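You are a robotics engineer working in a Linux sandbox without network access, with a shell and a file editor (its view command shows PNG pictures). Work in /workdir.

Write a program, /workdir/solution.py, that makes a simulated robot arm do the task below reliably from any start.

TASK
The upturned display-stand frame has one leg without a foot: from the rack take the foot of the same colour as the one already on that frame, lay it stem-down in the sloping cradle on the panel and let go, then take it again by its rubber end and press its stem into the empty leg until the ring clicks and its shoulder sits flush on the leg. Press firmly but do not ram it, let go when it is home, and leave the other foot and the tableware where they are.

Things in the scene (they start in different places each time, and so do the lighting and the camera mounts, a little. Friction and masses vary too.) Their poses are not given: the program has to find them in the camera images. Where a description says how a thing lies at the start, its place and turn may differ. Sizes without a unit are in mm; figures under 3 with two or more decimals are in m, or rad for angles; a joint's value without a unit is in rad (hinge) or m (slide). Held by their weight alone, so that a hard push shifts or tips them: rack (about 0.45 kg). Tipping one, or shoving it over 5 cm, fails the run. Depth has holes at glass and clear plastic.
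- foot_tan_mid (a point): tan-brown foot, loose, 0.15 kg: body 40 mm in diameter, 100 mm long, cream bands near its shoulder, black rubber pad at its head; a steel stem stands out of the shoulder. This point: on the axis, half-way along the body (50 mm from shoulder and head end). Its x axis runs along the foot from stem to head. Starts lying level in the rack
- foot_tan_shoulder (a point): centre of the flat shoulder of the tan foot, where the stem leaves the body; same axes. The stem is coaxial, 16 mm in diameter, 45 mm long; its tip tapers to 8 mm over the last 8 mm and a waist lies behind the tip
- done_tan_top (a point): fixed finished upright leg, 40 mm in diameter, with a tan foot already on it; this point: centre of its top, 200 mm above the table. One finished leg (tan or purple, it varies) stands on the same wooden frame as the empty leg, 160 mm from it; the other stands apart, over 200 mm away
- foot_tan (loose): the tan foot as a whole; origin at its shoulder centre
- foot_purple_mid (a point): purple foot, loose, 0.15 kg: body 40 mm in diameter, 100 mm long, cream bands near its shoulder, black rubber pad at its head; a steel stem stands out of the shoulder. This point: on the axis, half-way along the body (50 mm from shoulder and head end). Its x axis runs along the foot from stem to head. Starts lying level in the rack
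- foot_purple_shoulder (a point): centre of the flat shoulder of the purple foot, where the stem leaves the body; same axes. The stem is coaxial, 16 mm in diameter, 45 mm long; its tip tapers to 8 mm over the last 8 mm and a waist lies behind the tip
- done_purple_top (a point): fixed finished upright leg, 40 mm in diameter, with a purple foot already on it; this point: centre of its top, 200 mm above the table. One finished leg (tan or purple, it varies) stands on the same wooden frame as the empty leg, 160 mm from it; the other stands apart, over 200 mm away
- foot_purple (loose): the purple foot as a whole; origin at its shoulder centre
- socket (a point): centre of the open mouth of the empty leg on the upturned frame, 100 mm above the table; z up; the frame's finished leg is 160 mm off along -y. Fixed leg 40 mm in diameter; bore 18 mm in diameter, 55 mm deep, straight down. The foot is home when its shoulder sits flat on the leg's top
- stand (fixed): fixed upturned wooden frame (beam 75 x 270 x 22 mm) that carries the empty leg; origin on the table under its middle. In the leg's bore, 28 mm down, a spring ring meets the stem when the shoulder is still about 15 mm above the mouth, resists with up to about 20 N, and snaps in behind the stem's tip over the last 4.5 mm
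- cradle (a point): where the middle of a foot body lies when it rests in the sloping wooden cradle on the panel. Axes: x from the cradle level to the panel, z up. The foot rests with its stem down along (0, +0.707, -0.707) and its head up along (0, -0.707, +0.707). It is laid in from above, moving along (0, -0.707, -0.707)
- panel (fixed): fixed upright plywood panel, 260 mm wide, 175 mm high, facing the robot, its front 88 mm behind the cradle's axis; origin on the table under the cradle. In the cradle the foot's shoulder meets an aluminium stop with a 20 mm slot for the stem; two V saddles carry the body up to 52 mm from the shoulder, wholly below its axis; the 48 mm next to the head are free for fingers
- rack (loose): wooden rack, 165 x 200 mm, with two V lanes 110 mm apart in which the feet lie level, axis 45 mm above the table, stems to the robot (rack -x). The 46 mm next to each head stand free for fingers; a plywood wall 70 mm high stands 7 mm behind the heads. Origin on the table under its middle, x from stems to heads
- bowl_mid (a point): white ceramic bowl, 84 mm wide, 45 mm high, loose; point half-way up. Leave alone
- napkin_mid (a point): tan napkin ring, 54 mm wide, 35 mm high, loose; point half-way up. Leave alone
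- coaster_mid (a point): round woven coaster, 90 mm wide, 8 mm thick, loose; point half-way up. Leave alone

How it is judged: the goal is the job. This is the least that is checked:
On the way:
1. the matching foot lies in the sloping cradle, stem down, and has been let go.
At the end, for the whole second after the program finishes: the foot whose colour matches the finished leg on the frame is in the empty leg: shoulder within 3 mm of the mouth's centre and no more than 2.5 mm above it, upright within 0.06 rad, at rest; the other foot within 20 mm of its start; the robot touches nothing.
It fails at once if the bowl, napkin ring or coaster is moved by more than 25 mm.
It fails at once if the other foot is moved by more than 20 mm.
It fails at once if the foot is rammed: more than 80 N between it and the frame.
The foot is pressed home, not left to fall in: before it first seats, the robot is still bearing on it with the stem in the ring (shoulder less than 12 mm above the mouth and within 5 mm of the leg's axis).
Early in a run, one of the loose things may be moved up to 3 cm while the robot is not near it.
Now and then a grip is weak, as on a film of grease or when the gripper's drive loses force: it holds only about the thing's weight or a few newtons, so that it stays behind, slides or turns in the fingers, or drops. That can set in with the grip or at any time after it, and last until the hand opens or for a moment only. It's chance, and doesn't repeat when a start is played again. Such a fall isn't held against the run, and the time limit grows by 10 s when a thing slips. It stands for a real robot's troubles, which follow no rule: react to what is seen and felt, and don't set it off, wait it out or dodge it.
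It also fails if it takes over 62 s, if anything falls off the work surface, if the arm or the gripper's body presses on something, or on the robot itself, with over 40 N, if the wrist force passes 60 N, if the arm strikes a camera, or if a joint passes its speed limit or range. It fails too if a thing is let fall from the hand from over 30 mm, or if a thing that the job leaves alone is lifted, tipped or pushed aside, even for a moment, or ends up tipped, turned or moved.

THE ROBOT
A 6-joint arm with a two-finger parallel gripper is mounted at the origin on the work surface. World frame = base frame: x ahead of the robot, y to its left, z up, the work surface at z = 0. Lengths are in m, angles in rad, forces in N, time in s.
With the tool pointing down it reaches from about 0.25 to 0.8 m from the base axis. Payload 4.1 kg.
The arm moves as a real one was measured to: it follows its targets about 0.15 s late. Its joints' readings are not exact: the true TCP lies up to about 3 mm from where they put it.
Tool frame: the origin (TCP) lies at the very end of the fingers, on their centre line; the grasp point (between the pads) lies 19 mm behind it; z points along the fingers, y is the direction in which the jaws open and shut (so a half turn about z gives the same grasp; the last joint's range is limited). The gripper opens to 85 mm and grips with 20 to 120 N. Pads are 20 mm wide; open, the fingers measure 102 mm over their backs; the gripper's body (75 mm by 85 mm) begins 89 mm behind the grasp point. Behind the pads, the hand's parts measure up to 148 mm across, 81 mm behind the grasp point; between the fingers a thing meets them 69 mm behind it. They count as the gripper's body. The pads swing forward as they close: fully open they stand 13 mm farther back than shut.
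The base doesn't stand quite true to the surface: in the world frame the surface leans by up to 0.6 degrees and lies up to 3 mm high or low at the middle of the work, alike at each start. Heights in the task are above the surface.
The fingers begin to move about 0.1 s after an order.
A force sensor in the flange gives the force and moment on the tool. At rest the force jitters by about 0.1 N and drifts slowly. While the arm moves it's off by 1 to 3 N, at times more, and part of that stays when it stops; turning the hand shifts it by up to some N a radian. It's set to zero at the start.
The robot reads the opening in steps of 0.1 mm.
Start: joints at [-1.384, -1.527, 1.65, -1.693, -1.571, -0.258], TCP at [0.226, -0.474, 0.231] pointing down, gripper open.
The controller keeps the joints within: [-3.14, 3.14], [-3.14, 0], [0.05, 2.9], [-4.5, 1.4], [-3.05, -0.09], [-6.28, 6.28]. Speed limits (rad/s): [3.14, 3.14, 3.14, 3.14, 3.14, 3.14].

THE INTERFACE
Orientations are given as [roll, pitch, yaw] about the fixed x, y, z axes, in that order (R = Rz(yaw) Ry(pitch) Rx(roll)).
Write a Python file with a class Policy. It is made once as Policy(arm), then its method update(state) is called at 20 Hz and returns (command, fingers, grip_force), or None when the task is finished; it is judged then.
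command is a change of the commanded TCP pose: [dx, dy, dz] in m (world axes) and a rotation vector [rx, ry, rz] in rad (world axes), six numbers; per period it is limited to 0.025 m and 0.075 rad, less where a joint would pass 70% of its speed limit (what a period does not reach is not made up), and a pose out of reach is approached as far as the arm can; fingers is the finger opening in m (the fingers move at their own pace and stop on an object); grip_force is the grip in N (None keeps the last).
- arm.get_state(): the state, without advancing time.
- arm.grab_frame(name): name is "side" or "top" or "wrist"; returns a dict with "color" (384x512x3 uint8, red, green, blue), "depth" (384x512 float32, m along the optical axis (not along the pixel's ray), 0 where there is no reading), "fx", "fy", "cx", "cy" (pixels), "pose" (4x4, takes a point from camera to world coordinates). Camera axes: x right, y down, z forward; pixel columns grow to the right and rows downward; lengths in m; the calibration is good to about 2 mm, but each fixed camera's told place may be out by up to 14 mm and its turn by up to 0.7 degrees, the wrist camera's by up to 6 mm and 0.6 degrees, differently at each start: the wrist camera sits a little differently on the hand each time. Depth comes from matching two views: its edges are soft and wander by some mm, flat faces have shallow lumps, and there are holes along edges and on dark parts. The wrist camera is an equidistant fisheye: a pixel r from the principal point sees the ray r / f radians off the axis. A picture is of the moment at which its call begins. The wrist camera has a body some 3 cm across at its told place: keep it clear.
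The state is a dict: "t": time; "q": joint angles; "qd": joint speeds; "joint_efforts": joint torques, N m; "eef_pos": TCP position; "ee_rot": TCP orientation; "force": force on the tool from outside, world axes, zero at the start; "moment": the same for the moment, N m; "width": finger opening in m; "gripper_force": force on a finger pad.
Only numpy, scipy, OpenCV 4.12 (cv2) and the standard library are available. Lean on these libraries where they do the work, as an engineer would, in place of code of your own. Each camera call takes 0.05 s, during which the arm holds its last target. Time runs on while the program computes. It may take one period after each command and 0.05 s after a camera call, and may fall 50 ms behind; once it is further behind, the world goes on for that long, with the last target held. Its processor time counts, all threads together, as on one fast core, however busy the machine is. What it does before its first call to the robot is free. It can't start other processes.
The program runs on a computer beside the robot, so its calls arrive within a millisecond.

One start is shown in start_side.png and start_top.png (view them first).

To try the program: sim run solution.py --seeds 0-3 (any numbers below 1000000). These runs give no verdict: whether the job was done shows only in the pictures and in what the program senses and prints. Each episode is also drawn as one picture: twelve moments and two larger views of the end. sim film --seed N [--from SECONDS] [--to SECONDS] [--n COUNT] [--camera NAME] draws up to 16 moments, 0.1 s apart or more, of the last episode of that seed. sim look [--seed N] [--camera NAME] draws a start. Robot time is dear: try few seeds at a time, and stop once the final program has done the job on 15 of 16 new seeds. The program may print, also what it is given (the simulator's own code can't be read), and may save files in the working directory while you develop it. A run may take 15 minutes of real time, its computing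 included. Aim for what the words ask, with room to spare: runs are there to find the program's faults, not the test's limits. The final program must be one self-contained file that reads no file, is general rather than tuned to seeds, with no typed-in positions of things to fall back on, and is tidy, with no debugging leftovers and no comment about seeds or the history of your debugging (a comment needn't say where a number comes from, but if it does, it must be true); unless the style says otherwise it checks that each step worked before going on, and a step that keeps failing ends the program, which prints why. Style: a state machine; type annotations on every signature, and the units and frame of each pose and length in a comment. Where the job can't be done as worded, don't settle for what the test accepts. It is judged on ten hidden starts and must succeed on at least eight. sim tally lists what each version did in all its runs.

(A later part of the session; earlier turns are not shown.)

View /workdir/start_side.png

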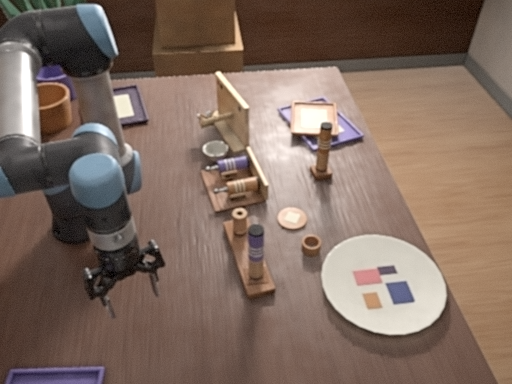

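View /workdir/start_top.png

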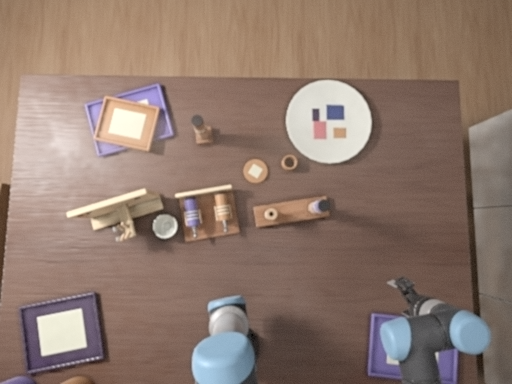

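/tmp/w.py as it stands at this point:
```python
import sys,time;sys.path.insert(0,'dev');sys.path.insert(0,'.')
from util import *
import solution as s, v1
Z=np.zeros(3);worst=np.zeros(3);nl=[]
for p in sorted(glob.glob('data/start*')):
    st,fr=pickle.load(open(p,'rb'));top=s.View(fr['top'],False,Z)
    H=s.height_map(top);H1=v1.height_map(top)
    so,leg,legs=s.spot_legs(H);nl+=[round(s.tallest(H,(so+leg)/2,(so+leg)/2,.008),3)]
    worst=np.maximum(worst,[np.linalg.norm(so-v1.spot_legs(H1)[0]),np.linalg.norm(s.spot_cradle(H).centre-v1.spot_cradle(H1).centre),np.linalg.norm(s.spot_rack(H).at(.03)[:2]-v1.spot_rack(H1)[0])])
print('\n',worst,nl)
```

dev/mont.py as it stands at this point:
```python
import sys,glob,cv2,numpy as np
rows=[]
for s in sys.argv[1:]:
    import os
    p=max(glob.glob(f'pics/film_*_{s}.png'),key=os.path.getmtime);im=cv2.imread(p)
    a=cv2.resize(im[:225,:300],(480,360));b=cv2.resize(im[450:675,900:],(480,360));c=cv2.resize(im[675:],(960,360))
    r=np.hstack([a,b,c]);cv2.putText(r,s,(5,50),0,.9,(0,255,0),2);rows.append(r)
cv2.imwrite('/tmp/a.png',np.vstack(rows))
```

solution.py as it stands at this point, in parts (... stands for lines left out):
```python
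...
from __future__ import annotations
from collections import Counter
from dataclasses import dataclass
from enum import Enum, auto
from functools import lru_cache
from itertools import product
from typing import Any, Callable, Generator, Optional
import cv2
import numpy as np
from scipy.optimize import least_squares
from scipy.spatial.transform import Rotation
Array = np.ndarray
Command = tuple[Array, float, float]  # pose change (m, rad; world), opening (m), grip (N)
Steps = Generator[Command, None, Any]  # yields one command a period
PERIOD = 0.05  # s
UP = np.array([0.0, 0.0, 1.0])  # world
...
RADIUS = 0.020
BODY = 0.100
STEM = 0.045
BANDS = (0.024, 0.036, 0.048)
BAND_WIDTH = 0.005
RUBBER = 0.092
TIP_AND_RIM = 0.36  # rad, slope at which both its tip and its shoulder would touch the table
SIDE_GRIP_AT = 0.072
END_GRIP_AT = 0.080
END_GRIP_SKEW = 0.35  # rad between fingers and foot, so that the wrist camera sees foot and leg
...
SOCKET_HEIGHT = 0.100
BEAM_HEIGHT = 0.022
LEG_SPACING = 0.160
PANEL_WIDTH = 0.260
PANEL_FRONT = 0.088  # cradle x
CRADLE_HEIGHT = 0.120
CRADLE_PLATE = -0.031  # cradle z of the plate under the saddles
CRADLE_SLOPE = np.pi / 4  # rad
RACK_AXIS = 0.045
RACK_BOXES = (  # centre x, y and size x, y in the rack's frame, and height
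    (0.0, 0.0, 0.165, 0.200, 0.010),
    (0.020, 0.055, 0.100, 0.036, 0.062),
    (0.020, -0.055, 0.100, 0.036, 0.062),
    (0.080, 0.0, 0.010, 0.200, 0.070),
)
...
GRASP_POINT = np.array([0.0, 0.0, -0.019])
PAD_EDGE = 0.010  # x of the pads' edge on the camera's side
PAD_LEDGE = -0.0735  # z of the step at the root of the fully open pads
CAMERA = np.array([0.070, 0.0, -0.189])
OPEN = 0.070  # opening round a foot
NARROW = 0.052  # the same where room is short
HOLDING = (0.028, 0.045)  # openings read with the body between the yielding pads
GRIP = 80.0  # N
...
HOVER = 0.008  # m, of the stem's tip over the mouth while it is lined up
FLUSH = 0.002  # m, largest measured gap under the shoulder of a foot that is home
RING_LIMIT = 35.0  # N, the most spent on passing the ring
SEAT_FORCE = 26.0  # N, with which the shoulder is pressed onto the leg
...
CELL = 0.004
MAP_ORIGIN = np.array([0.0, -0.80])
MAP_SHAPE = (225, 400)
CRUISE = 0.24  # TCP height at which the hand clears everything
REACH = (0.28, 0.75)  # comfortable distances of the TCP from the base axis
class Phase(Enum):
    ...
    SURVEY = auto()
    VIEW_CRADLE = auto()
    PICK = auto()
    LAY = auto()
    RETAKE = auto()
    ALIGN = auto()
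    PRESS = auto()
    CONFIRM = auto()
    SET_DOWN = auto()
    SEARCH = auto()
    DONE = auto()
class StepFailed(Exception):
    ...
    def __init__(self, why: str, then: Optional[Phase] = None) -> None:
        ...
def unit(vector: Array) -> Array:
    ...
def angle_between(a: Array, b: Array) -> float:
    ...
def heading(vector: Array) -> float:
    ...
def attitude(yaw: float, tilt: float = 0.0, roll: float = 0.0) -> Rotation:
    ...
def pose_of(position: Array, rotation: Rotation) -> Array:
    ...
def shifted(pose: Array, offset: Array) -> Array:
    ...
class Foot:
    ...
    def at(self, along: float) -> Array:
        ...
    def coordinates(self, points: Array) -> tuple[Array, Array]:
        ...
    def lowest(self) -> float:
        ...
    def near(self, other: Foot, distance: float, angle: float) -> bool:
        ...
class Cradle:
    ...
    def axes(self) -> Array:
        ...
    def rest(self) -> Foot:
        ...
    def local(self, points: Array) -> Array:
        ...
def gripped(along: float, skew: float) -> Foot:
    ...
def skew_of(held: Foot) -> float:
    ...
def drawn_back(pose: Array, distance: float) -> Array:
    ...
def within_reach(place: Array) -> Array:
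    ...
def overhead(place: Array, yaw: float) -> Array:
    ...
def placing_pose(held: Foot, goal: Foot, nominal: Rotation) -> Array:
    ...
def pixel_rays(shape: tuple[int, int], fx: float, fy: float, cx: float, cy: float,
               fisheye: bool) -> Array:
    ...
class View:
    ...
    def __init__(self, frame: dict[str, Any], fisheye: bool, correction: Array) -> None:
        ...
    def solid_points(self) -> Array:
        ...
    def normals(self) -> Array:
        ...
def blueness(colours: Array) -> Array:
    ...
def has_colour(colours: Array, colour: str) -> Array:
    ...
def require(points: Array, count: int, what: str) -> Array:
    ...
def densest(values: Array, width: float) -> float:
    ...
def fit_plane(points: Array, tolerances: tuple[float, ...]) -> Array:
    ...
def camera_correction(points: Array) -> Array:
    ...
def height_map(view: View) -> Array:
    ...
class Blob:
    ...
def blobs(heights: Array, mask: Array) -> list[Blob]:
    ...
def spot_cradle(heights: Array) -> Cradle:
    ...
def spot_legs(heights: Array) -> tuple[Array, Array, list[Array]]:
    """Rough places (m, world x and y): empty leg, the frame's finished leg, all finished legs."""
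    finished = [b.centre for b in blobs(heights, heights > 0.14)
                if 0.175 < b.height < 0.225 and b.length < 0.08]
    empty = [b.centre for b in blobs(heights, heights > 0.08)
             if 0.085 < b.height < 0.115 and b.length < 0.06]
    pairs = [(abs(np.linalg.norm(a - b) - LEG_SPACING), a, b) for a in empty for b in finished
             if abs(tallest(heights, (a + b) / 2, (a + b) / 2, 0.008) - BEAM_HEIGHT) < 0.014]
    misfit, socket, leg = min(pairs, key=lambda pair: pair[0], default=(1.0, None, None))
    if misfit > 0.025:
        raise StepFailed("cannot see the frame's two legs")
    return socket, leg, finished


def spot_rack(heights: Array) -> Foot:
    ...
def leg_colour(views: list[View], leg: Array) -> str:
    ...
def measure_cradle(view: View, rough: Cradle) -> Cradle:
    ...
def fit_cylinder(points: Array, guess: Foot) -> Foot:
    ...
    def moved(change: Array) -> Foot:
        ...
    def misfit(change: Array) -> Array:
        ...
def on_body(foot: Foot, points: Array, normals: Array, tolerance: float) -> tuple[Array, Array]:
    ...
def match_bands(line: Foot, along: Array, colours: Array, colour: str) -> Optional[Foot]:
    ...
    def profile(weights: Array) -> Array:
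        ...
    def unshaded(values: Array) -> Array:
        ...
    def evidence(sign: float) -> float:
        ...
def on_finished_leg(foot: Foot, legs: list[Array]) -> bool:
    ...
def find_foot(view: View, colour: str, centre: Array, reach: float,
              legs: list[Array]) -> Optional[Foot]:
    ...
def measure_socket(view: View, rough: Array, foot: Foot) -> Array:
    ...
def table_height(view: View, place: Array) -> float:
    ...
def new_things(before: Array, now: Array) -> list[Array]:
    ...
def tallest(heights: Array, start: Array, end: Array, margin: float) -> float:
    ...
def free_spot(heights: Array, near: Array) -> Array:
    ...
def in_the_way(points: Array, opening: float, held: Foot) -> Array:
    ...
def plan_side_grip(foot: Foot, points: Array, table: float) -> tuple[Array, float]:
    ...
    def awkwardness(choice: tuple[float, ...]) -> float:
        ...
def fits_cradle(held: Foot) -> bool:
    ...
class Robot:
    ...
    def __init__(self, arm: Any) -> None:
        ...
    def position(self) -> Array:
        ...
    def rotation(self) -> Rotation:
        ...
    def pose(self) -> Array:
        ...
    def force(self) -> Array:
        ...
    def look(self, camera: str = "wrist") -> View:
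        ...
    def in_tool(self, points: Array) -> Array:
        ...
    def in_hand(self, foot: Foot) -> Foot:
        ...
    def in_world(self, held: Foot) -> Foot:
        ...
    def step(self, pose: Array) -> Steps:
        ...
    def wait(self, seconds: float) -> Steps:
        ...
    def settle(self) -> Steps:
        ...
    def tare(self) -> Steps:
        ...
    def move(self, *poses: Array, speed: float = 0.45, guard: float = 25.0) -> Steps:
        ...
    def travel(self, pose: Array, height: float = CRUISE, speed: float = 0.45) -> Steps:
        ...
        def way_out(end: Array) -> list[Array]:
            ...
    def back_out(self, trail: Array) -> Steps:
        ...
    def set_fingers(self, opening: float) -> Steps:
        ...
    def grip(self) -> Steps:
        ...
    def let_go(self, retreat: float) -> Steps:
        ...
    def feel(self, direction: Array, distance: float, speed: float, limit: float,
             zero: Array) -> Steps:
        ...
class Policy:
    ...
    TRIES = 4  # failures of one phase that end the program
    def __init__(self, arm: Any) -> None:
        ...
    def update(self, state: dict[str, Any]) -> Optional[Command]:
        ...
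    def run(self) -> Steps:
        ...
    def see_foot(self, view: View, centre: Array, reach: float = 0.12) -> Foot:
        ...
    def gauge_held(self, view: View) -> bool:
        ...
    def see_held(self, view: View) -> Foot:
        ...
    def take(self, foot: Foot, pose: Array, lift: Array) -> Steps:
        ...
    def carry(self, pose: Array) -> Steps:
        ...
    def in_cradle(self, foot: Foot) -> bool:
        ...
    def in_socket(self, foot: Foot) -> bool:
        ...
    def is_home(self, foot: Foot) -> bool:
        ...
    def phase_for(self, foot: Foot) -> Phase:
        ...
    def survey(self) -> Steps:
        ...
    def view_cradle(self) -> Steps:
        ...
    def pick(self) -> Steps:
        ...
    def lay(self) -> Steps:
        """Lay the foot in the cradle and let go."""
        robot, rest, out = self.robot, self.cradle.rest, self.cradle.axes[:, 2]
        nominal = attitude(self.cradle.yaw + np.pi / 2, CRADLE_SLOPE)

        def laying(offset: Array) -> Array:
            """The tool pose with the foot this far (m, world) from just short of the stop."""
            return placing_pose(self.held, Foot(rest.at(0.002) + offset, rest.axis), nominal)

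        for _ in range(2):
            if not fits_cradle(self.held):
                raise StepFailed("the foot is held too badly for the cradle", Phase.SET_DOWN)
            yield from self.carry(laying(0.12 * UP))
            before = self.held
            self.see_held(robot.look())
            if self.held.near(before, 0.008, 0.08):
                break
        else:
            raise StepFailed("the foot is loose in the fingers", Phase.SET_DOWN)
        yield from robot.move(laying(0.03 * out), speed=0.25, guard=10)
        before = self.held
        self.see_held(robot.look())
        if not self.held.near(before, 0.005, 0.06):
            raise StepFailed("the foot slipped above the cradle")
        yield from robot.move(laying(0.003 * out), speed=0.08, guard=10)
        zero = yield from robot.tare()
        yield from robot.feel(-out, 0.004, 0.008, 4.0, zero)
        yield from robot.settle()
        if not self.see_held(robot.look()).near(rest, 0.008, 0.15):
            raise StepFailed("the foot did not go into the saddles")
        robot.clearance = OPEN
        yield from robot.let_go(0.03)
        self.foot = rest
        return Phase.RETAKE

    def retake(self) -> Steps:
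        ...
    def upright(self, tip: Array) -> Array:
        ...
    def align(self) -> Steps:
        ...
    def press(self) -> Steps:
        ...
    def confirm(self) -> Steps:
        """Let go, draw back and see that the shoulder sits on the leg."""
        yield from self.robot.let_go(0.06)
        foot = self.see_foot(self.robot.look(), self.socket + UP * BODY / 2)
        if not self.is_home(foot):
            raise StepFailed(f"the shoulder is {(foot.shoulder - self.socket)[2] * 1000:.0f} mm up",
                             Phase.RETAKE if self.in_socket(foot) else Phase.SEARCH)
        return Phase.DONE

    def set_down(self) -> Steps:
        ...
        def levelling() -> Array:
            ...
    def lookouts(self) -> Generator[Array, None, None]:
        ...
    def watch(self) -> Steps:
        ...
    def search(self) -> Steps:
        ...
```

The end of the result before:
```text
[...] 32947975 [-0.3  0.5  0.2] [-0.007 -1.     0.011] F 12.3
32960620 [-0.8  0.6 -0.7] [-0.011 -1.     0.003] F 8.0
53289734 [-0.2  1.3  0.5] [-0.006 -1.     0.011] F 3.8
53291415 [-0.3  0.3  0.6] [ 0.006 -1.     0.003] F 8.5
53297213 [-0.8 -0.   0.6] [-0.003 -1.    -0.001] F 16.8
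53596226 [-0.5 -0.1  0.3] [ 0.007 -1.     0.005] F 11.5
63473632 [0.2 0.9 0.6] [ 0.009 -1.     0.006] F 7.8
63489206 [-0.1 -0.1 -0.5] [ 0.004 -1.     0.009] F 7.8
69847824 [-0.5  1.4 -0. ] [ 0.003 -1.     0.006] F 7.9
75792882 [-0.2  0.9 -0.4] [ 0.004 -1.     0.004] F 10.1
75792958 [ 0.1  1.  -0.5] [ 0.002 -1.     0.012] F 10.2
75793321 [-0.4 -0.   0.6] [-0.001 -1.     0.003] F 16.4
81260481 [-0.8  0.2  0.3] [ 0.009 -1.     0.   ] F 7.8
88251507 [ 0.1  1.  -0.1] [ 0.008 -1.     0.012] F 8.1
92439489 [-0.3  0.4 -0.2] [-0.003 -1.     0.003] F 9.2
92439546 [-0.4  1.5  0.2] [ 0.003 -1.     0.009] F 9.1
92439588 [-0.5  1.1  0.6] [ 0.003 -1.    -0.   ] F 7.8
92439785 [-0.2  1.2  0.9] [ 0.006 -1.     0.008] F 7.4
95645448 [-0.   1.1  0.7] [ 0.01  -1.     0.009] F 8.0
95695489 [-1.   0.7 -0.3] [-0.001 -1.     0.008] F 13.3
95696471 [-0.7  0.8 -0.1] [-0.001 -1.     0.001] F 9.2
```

```bash
cd /workdir; python3 - <<'E'
t=open('solution.py').read()
def rep(a,b):
    global t
    assert t.count(a)==1,a
    t=t.replace(a,b)
rep("laying(0.003 * out)","laying(0.006 * out)")
rep("robot.feel(-out, 0.004, 0.008, 4.0, zero)","robot.feel(-out, 0.0065, 0.008, 3.5, zero)")
rep("if abs(tallest(heights, (a + b) / 2, (a + b) / 2, 0.008) - BEAM_HEIGHT) < 0.014]","if 0.6 < tallest(heights, (a + b) / 2, (a + b) / 2, 0.008) / BEAM_HEIGHT < 2.2]")
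rep('''        foot = self.see_foot(self.robot.look(), self.socket + UP * BODY / 2)
''','''        sights = [self.see_foot(self.robot.look(), self.socket + UP * BODY / 2) for _ in range(3)]
        foot = self.foot = Foot(np.mean([sight.shoulder for sight in sights], axis=0),
                                unit(np.mean([sight.axis for sight in sights], axis=0)))
''')
open('solution.py','w').write(t)
E
python3 /tmp/w.py | cut -c1-40; awk 'length>100{print FILENAME": "FNR": "length}' solution.py; md5sum solution.py
for r in 3000-3003 3004-3007; do sim run solution.py --seeds $r | grep -v -E "drawn|printed:"; done; python3 dev/mont.py 3000 3001 3002 3003; cp /tmp/a.png /tmp/b.png; python3 dev/mont.py 3004 3005 3006 3007
```

View /tmp/b.png

View /tmp/a.png

```text

 [0.0002 0.0003 0.    ] [0.026, 0.026, 0
7ff42cf978d2df21bebba697f0d36b17  solution.py
seed 3000: ran (30.93 s, 0.33 s of it while the program computed)
  peaks (forces smoothed over 0.04 s; joint_speed as a share of its limit): {'wrist_N': 27.82, 'joint_speed': 0.59}
    29.5 s: the purple foot is home: shoulder 0.5 mm up, 0.4 mm off centre, leaning 0.009 rad.
seed 3001: ran (30.62 s, 0.38 s of it while the program computed)
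  peaks (forces smoothed over 0.04 s; joint_speed as a share of its limit): {'wrist_N': 27.25, 'joint_speed': 0.57}
    29.2 s: the purple foot is home: shoulder 0.9 mm up, 0.8 mm off centre, leaning 0.007 rad.
seed 3002: ran (31.05 s, 0.55 s of it while the program computed)
  peaks (forces smoothed over 0.04 s; joint_speed as a share of its limit): {'wrist_N': 28.88, 'joint_speed': 0.59}
    29.6 s: the tan foot is home: shoulder 0.4 mm up, 0.1 mm off centre, leaning 0.014 rad.
seed 3003: ran (30.76 s, 0.56 s of it while the program computed)
  peaks (forces smoothed over 0.04 s; joint_speed as a share of its limit): {'wrist_N': 29.72, 'joint_speed': 0.59}
    29.3 s: the tan foot is home: shoulder 0.7 mm up, 0.4 mm off centre, leaning 0.017 rad.
4 run
seed 3004: ran (30.72 s, 0.23 s of it while the program computed)
  peaks (forces smoothed over 0.04 s; joint_speed as a share of its limit): {'wrist_N': 26.87, 'joint_speed': 0.59}
    29.3 s: the purple foot is home: shoulder 0.6 mm up, 0.5 mm off centre, leaning 0.016 rad.
seed 3005: ran (30.42 s, 0.17 s of it while the program computed)
  peaks (forces smoothed over 0.04 s; joint_speed as a share of its limit): {'wrist_N': 26.96, 'joint_speed': 0.6}
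    29.0 s: the purple foot is home: shoulder 1.0 mm up, 0.9 mm off centre, leaning 0.004 rad.
seed 3006: ran (30.12 s, 0.32 s of it while the program computed)
  peaks (forces smoothed over 0.04 s; joint_speed as a share of its limit): {'wrist_N': 29.01, 'joint_speed': 0.58}
    28.7 s: the purple foot is home: shoulder 0.4 mm up, 0.5 mm off centre, leaning 0.015 rad.
seed 3007: ran (30.99 s, 0.29 s of it while the program computed)
  peaks (forces smoothed over 0.04 s; joint_speed as a share of its limit): {'wrist_N': 26.57, 'joint_speed': 0.58}
    29.5 s: the tan foot is home: shoulder 0.1 mm up, 0.5 mm off centre, leaning 0.013 rad.
4 run
```

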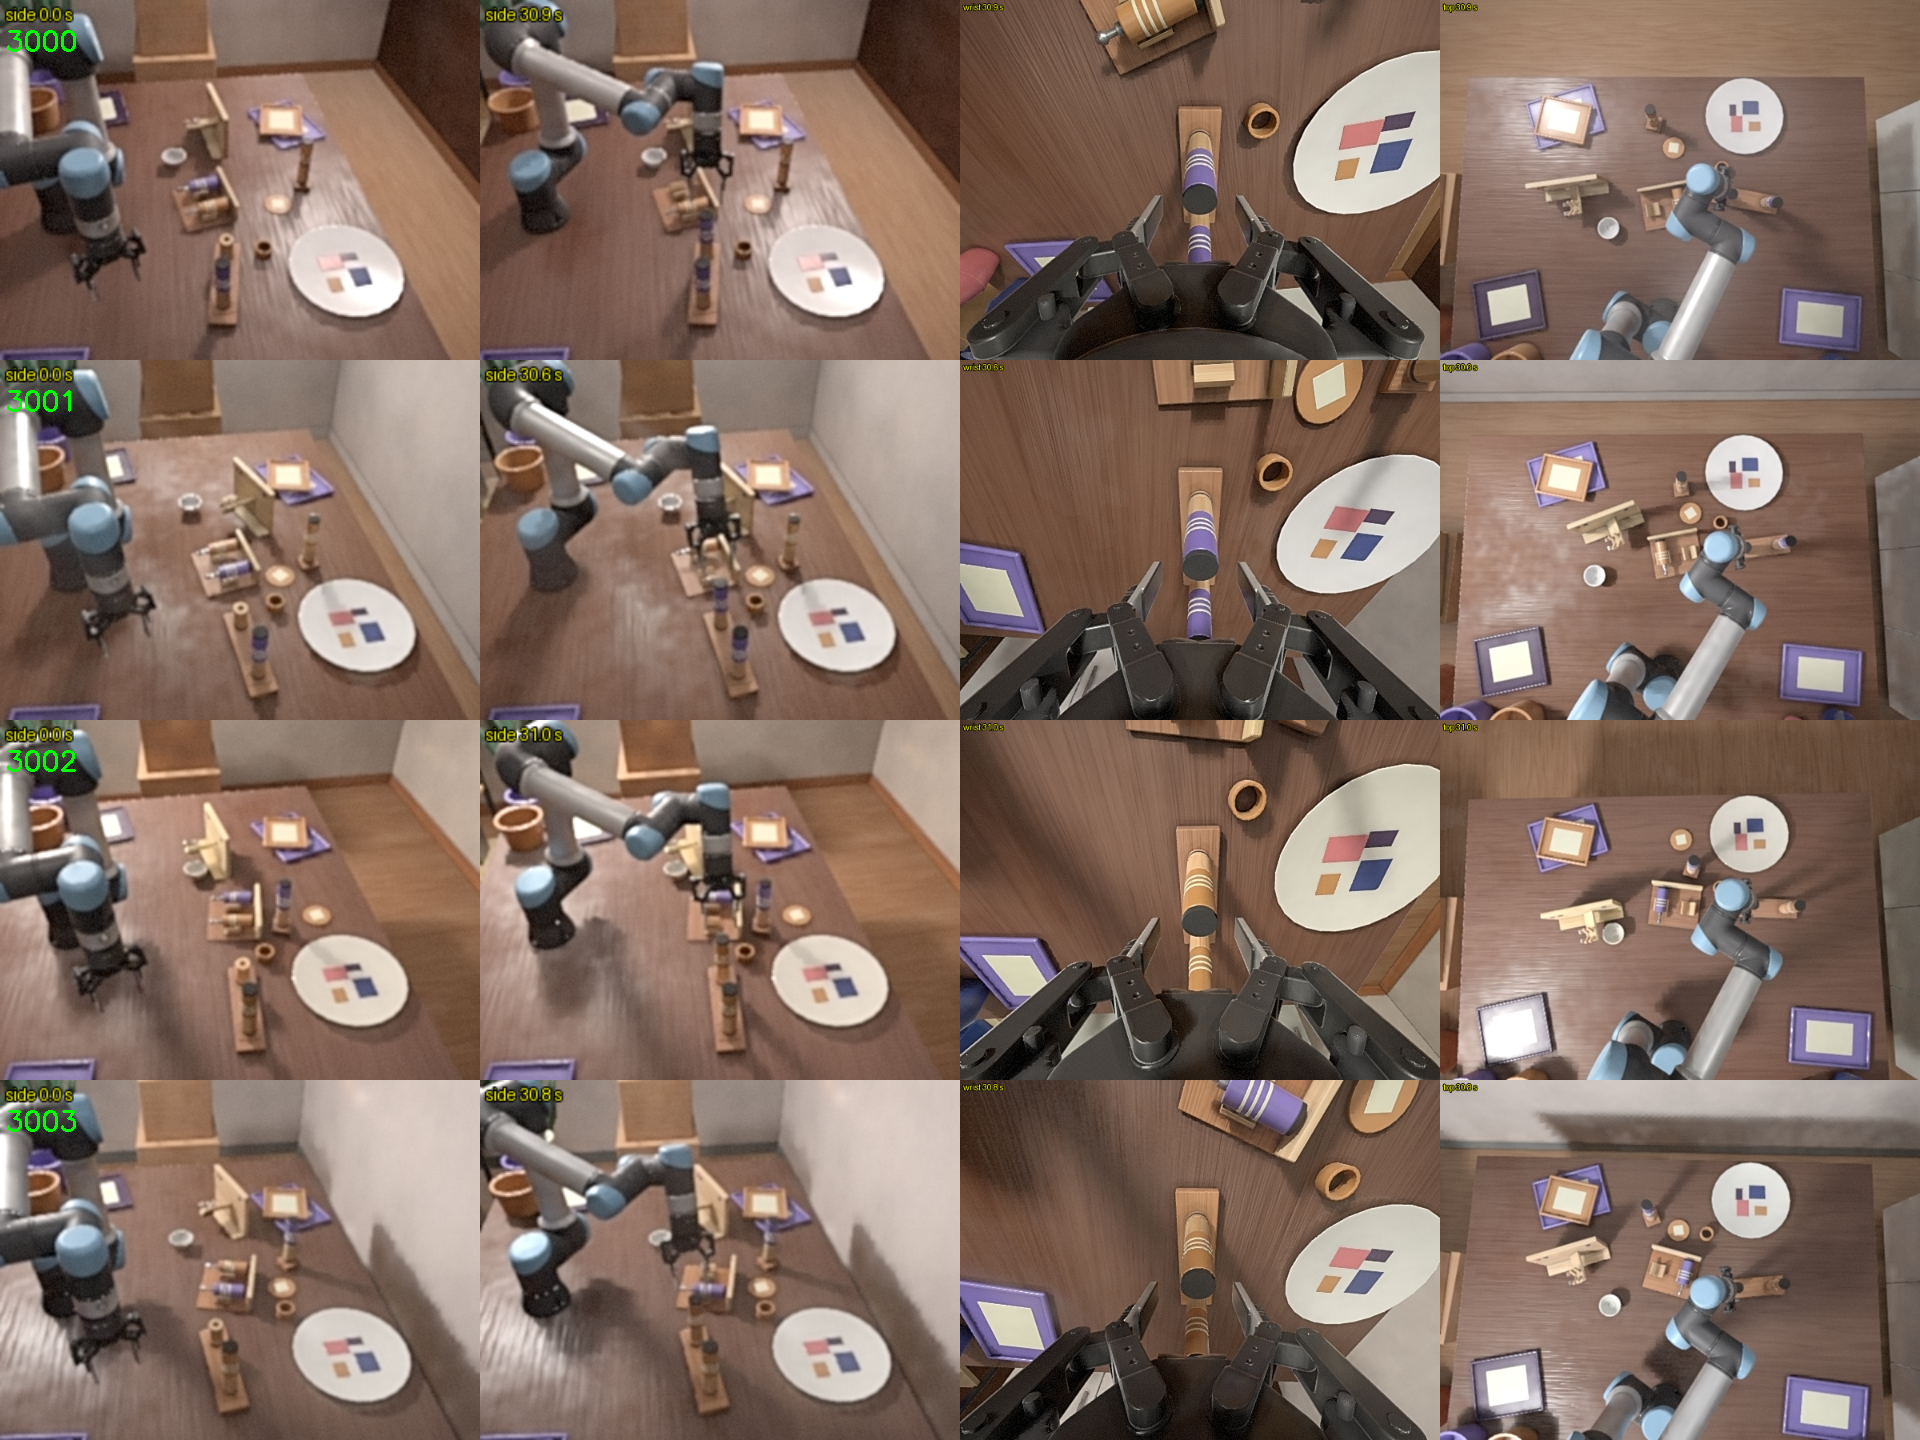

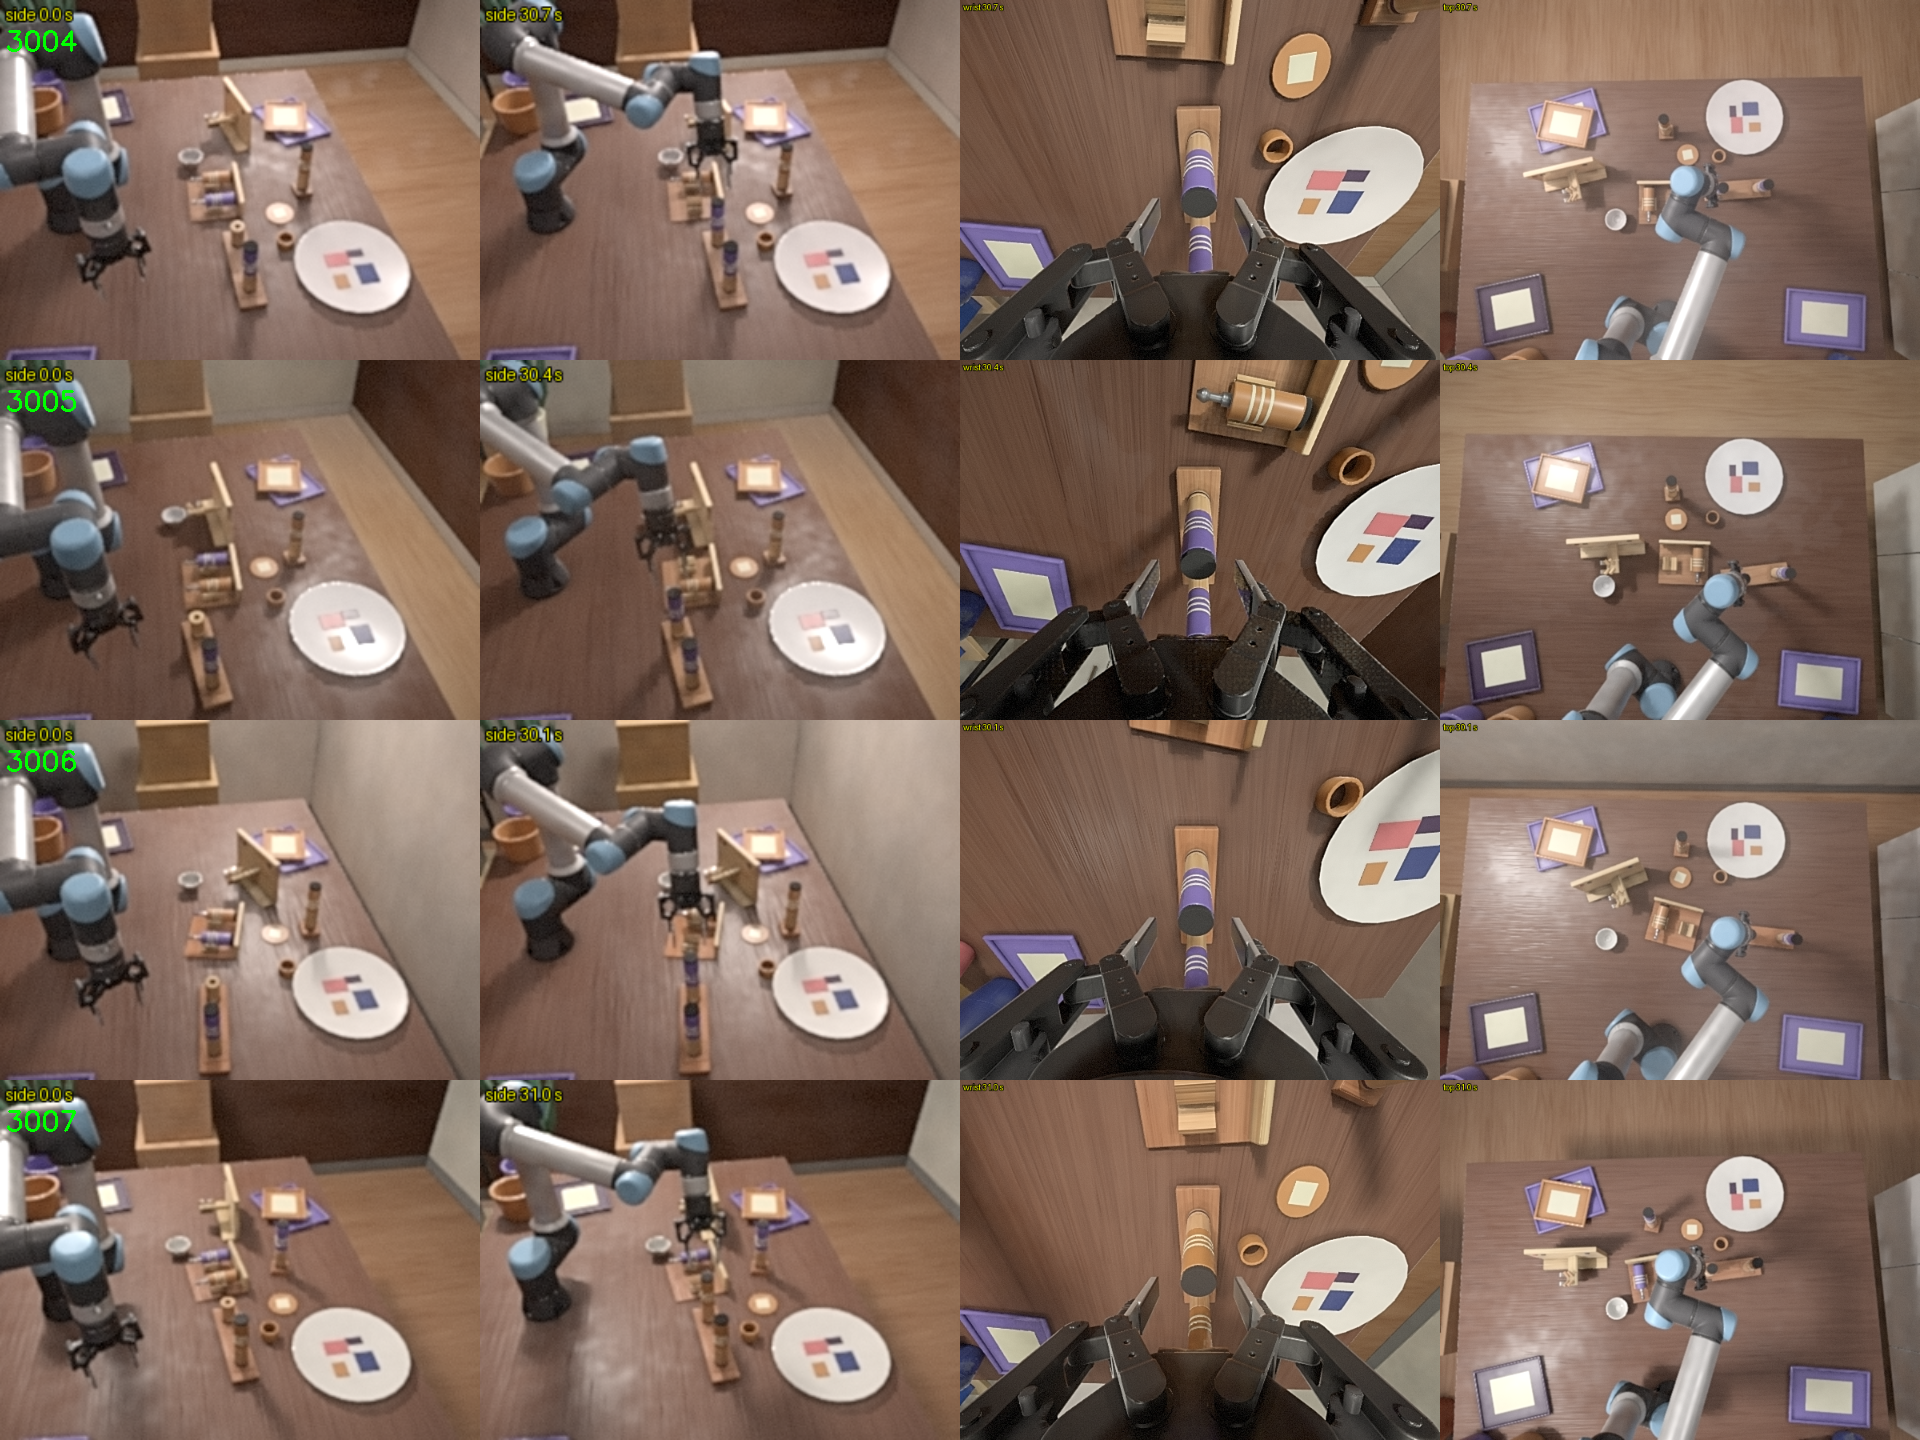

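```bash
cd /workdir; for r in 3008-3011 3012-3015; do sim run solution.py --seeds $r | grep -v -E "drawn|printed:"; done; python3 dev/mont.py 3008 3009 3010 3011; cp /tmp/a.png /tmp/b.png; python3 dev/mont.py 3012 3013 3014 3015; md5sum solution.py; sim tally
```

View /tmp/b.png

View /tmp/a.png

```text
seed 3008: ran (30.57 s, 0.23 s of it while the program computed)
  peaks (forces smoothed over 0.04 s; joint_speed as a share of its limit): {'wrist_N': 28.35, 'joint_speed': 0.59}
    29.1 s: the tan foot is home: shoulder 0.1 mm up, 0.1 mm off centre, leaning 0.007 rad.
seed 3009: ran (30.52 s, 0.28 s of it while the program computed)
  peaks (forces smoothed over 0.04 s; joint_speed as a share of its limit): {'wrist_N': 28.79, 'joint_speed': 0.56}
    29.1 s: the purple foot is home: shoulder 0.6 mm up, 0.4 mm off centre, leaning 0.009 rad.
seed 3010: ran (31.35 s, 0.4 s of it while the program computed)
  peaks (forces smoothed over 0.04 s; joint_speed as a share of its limit): {'wrist_N': 27.15, 'joint_speed': 0.59}
    29.9 s: the tan foot is home: shoulder -0.0 mm up, 0.4 mm off centre, leaning 0.011 rad.
seed 3011: ran (30.54 s, 0.34 s of it while the program computed)
  peaks (forces smoothed over 0.04 s; joint_speed as a share of its limit): {'wrist_N': 28.41, 'joint_speed': 0.57}
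    29.1 s: the tan foot is home: shoulder 0.7 mm up, 0.4 mm off centre, leaning 0.008 rad.
4 run
seed 3012: ran (29.95 s, 0.25 s of it while the program computed)
  peaks (forces smoothed over 0.04 s; joint_speed as a share of its limit): {'wrist_N': 27.46, 'joint_speed': 0.54}
    28.5 s: the tan foot is home: shoulder 0.1 mm up, 0.2 mm off centre, leaning 0.019 rad.
seed 3013: ran (30.79 s, 0.24 s of it while the program computed)
  peaks (forces smoothed over 0.04 s; joint_speed as a share of its limit): {'wrist_N': 27.46, 'joint_speed': 0.6}
    29.3 s: the tan foot is home: shoulder 0.7 mm up, 0.7 mm off centre, leaning 0.008 rad.
seed 3014: ran (30.51 s, 0.21 s of it while the program computed)
  peaks (forces smoothed over 0.04 s; joint_speed as a share of its limit): {'wrist_N': 27.57, 'joint_speed': 0.59}
    29.1 s: the purple foot is home: shoulder 1.1 mm up, 0.3 mm off centre, leaning 0.016 rad.
seed 3015: ran (30.85 s, 0.25 s of it while the program computed)
  peaks (forces smoothed over 0.04 s; joint_speed as a share of its limit): {'wrist_N': 27.96, 'joint_speed': 0.59}
    29.4 s: the tan foot is home: shoulder 1.2 mm up, 0.8 mm off centre, leaning 0.009 rad.
4 run
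7ff42cf978d2df21bebba697f0d36b17  solution.py
version 1, dev/cap.py: 8 runs, on seeds 0-7; peak wrist force 0 N, highest fall 0 mm, largest shift of a thing to be left alone 0 mm
version 2, dev/survey.py: 2 runs, on seeds 0-1; peak wrist force 2 N, highest fall 0 mm, largest shift of a thing to be left alone 0 mm
version 3, dev/rec.py: 2 runs, on seeds 0-1; peak wrist force 26 N, highest fall 0 mm, largest shift of a thing to be left alone 1 mm
version 4, dev/rec.py: 4 runs, on seeds 2-5; peak wrist force 29 N, highest fall 0 mm, largest shift of a thing to be left alone 0 mm
version 5, dev/fault.py: 16 runs, on seeds 6-19; peak wrist force 62 N, highest fall 142 mm, largest shift of a thing to be left alone 10 mm
version 6, dev/sv.py: 32 runs, on seeds 100-131; peak wrist force 0 N, highest fall 0 mm, largest shift of a thing to be left alone 0 mm
version 7, dev/fault.py: 7 runs, on seeds 20-25; peak wrist force 29 N, highest fall 119 mm, largest shift of a thing to be left alone 2 mm
version 8, solution.py: 8 runs, on seeds 1000-1007; peak wrist force 29 N, highest fall 0 mm, largest shift of a thing to be left alone 0 mm
version 9, solution.py: 8 runs, on seeds 2000-2007; peak wrist force 28 N, highest fall 0 mm, largest shift of a thing to be left alone 0 mm
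version 10, dev/rec.py: 2 runs, on seeds 2002,2005; peak wrist force 27 N, highest fall 0 mm, largest shift of a thing to be left alone 0 mm
version 11, solution.py as it stands: 16 runs, on seeds 3000-3015; peak wrist force 30 N, highest fall 0 mm, largest shift of a thing to be left alone 0 mm
```

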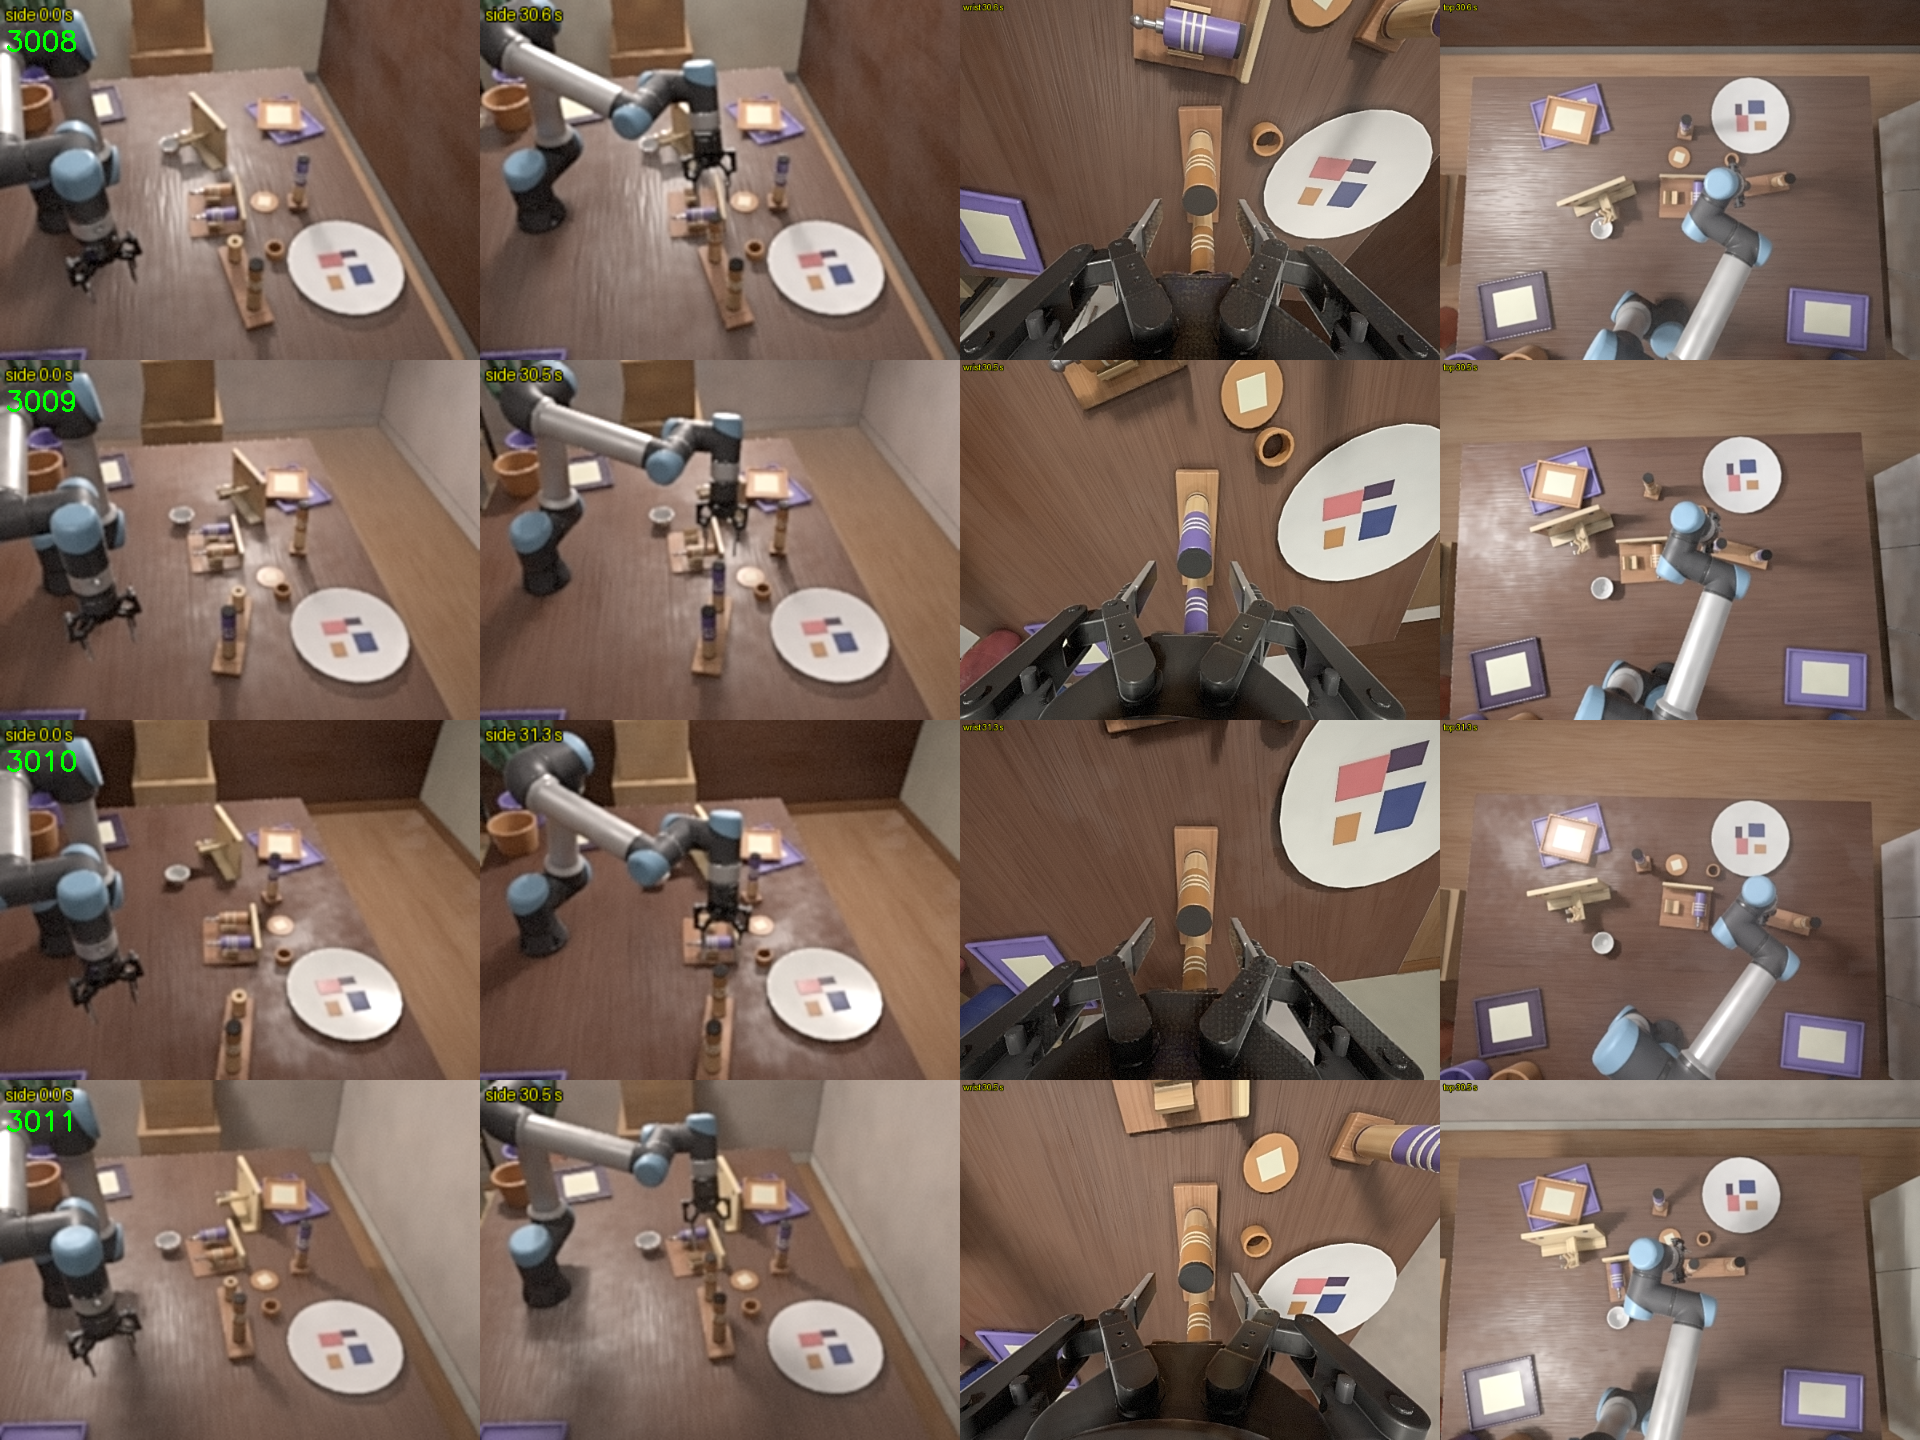

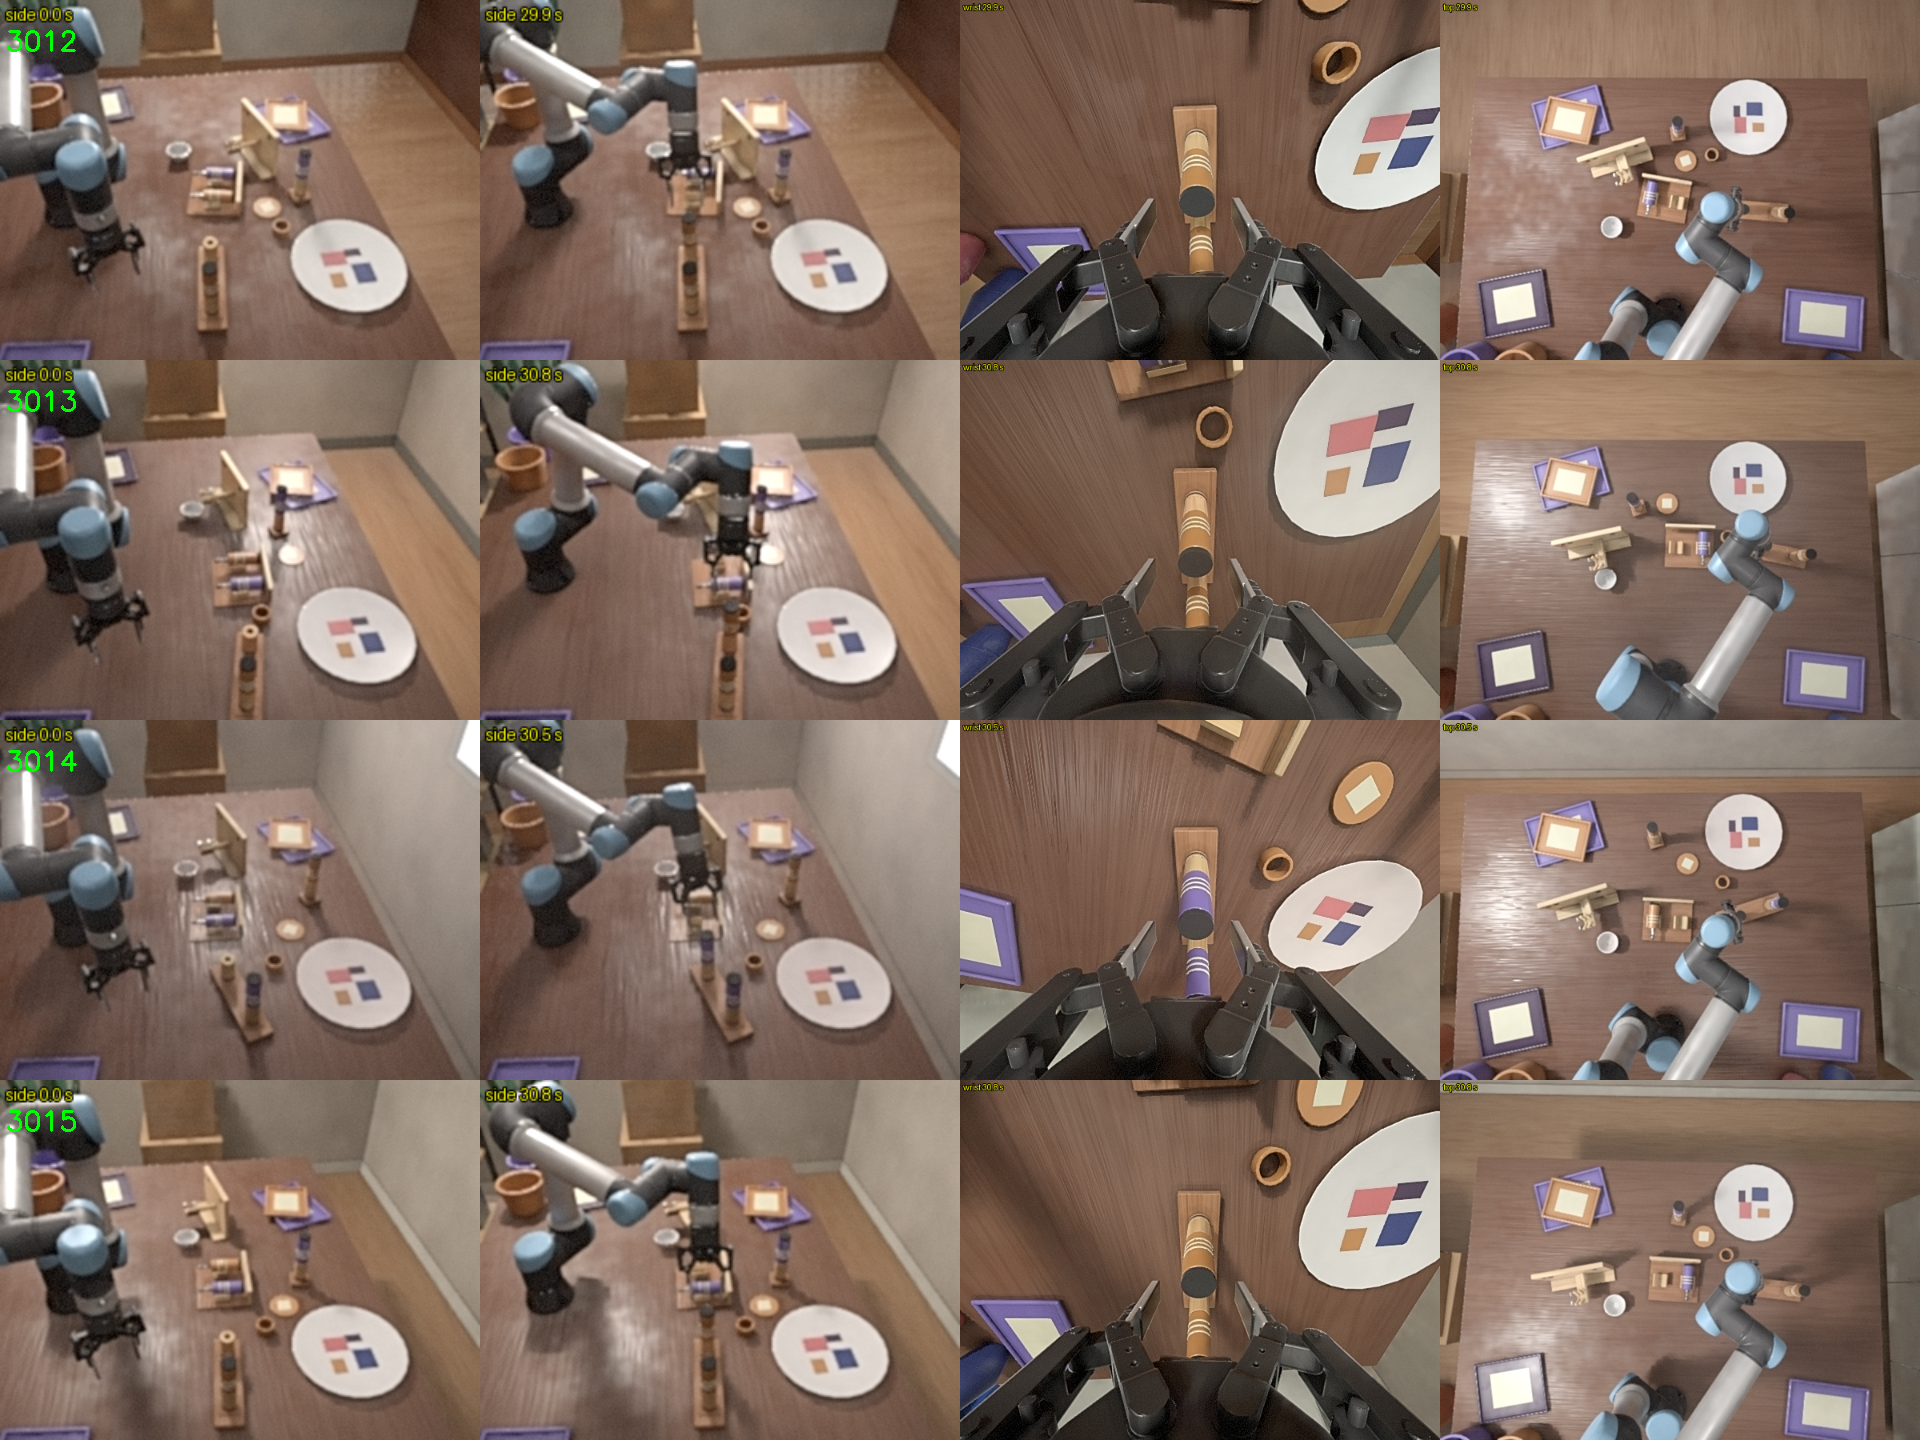

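```bash
cd /workdir && md5sum solution.py && wc -l solution.py && sim tally | tail -40
```

```text
7ff42cf978d2df21bebba697f0d36b17  solution.py
1224 solution.py
version 1, dev/cap.py: 8 runs, on seeds 0-7; peak wrist force 0 N, highest fall 0 mm, largest shift of a thing to be left alone 0 mm
version 2, dev/survey.py: 2 runs, on seeds 0-1; peak wrist force 2 N, highest fall 0 mm, largest shift of a thing to be left alone 0 mm
version 3, dev/rec.py: 2 runs, on seeds 0-1; peak wrist force 26 N, highest fall 0 mm, largest shift of a thing to be left alone 1 mm
version 4, dev/rec.py: 4 runs, on seeds 2-5; peak wrist force 29 N, highest fall 0 mm, largest shift of a thing to be left alone 0 mm
version 5, dev/fault.py: 16 runs, on seeds 6-19; peak wrist force 62 N, highest fall 142 mm, largest shift of a thing to be left alone 10 mm
version 6, dev/sv.py: 32 runs, on seeds 100-131; peak wrist force 0 N, highest fall 0 mm, largest shift of a thing to be left alone 0 mm
version 7, dev/fault.py: 7 runs, on seeds 20-25; peak wrist force 29 N, highest fall 119 mm, largest shift of a thing to be left alone 2 mm
version 8, solution.py: 8 runs, on seeds 1000-1007; peak wrist force 29 N, highest fall 0 mm, largest shift of a thing to be left alone 0 mm
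version 9, solution.py: 8 runs, on seeds 2000-2007; peak wrist force 28 N, highest fall 0 mm, largest shift of a thing to be left alone 0 mm
version 10, dev/rec.py: 2 runs, on seeds 2002,2005; peak wrist force 27 N, highest fall 0 mm, largest shift of a thing to be left alone 0 mm
version 11, solution.py as it stands: 16 runs, on seeds 3000-3015; peak wrist force 30 N, highest fall 0 mm, largest shift of a thing to be left alone 0 mm
```

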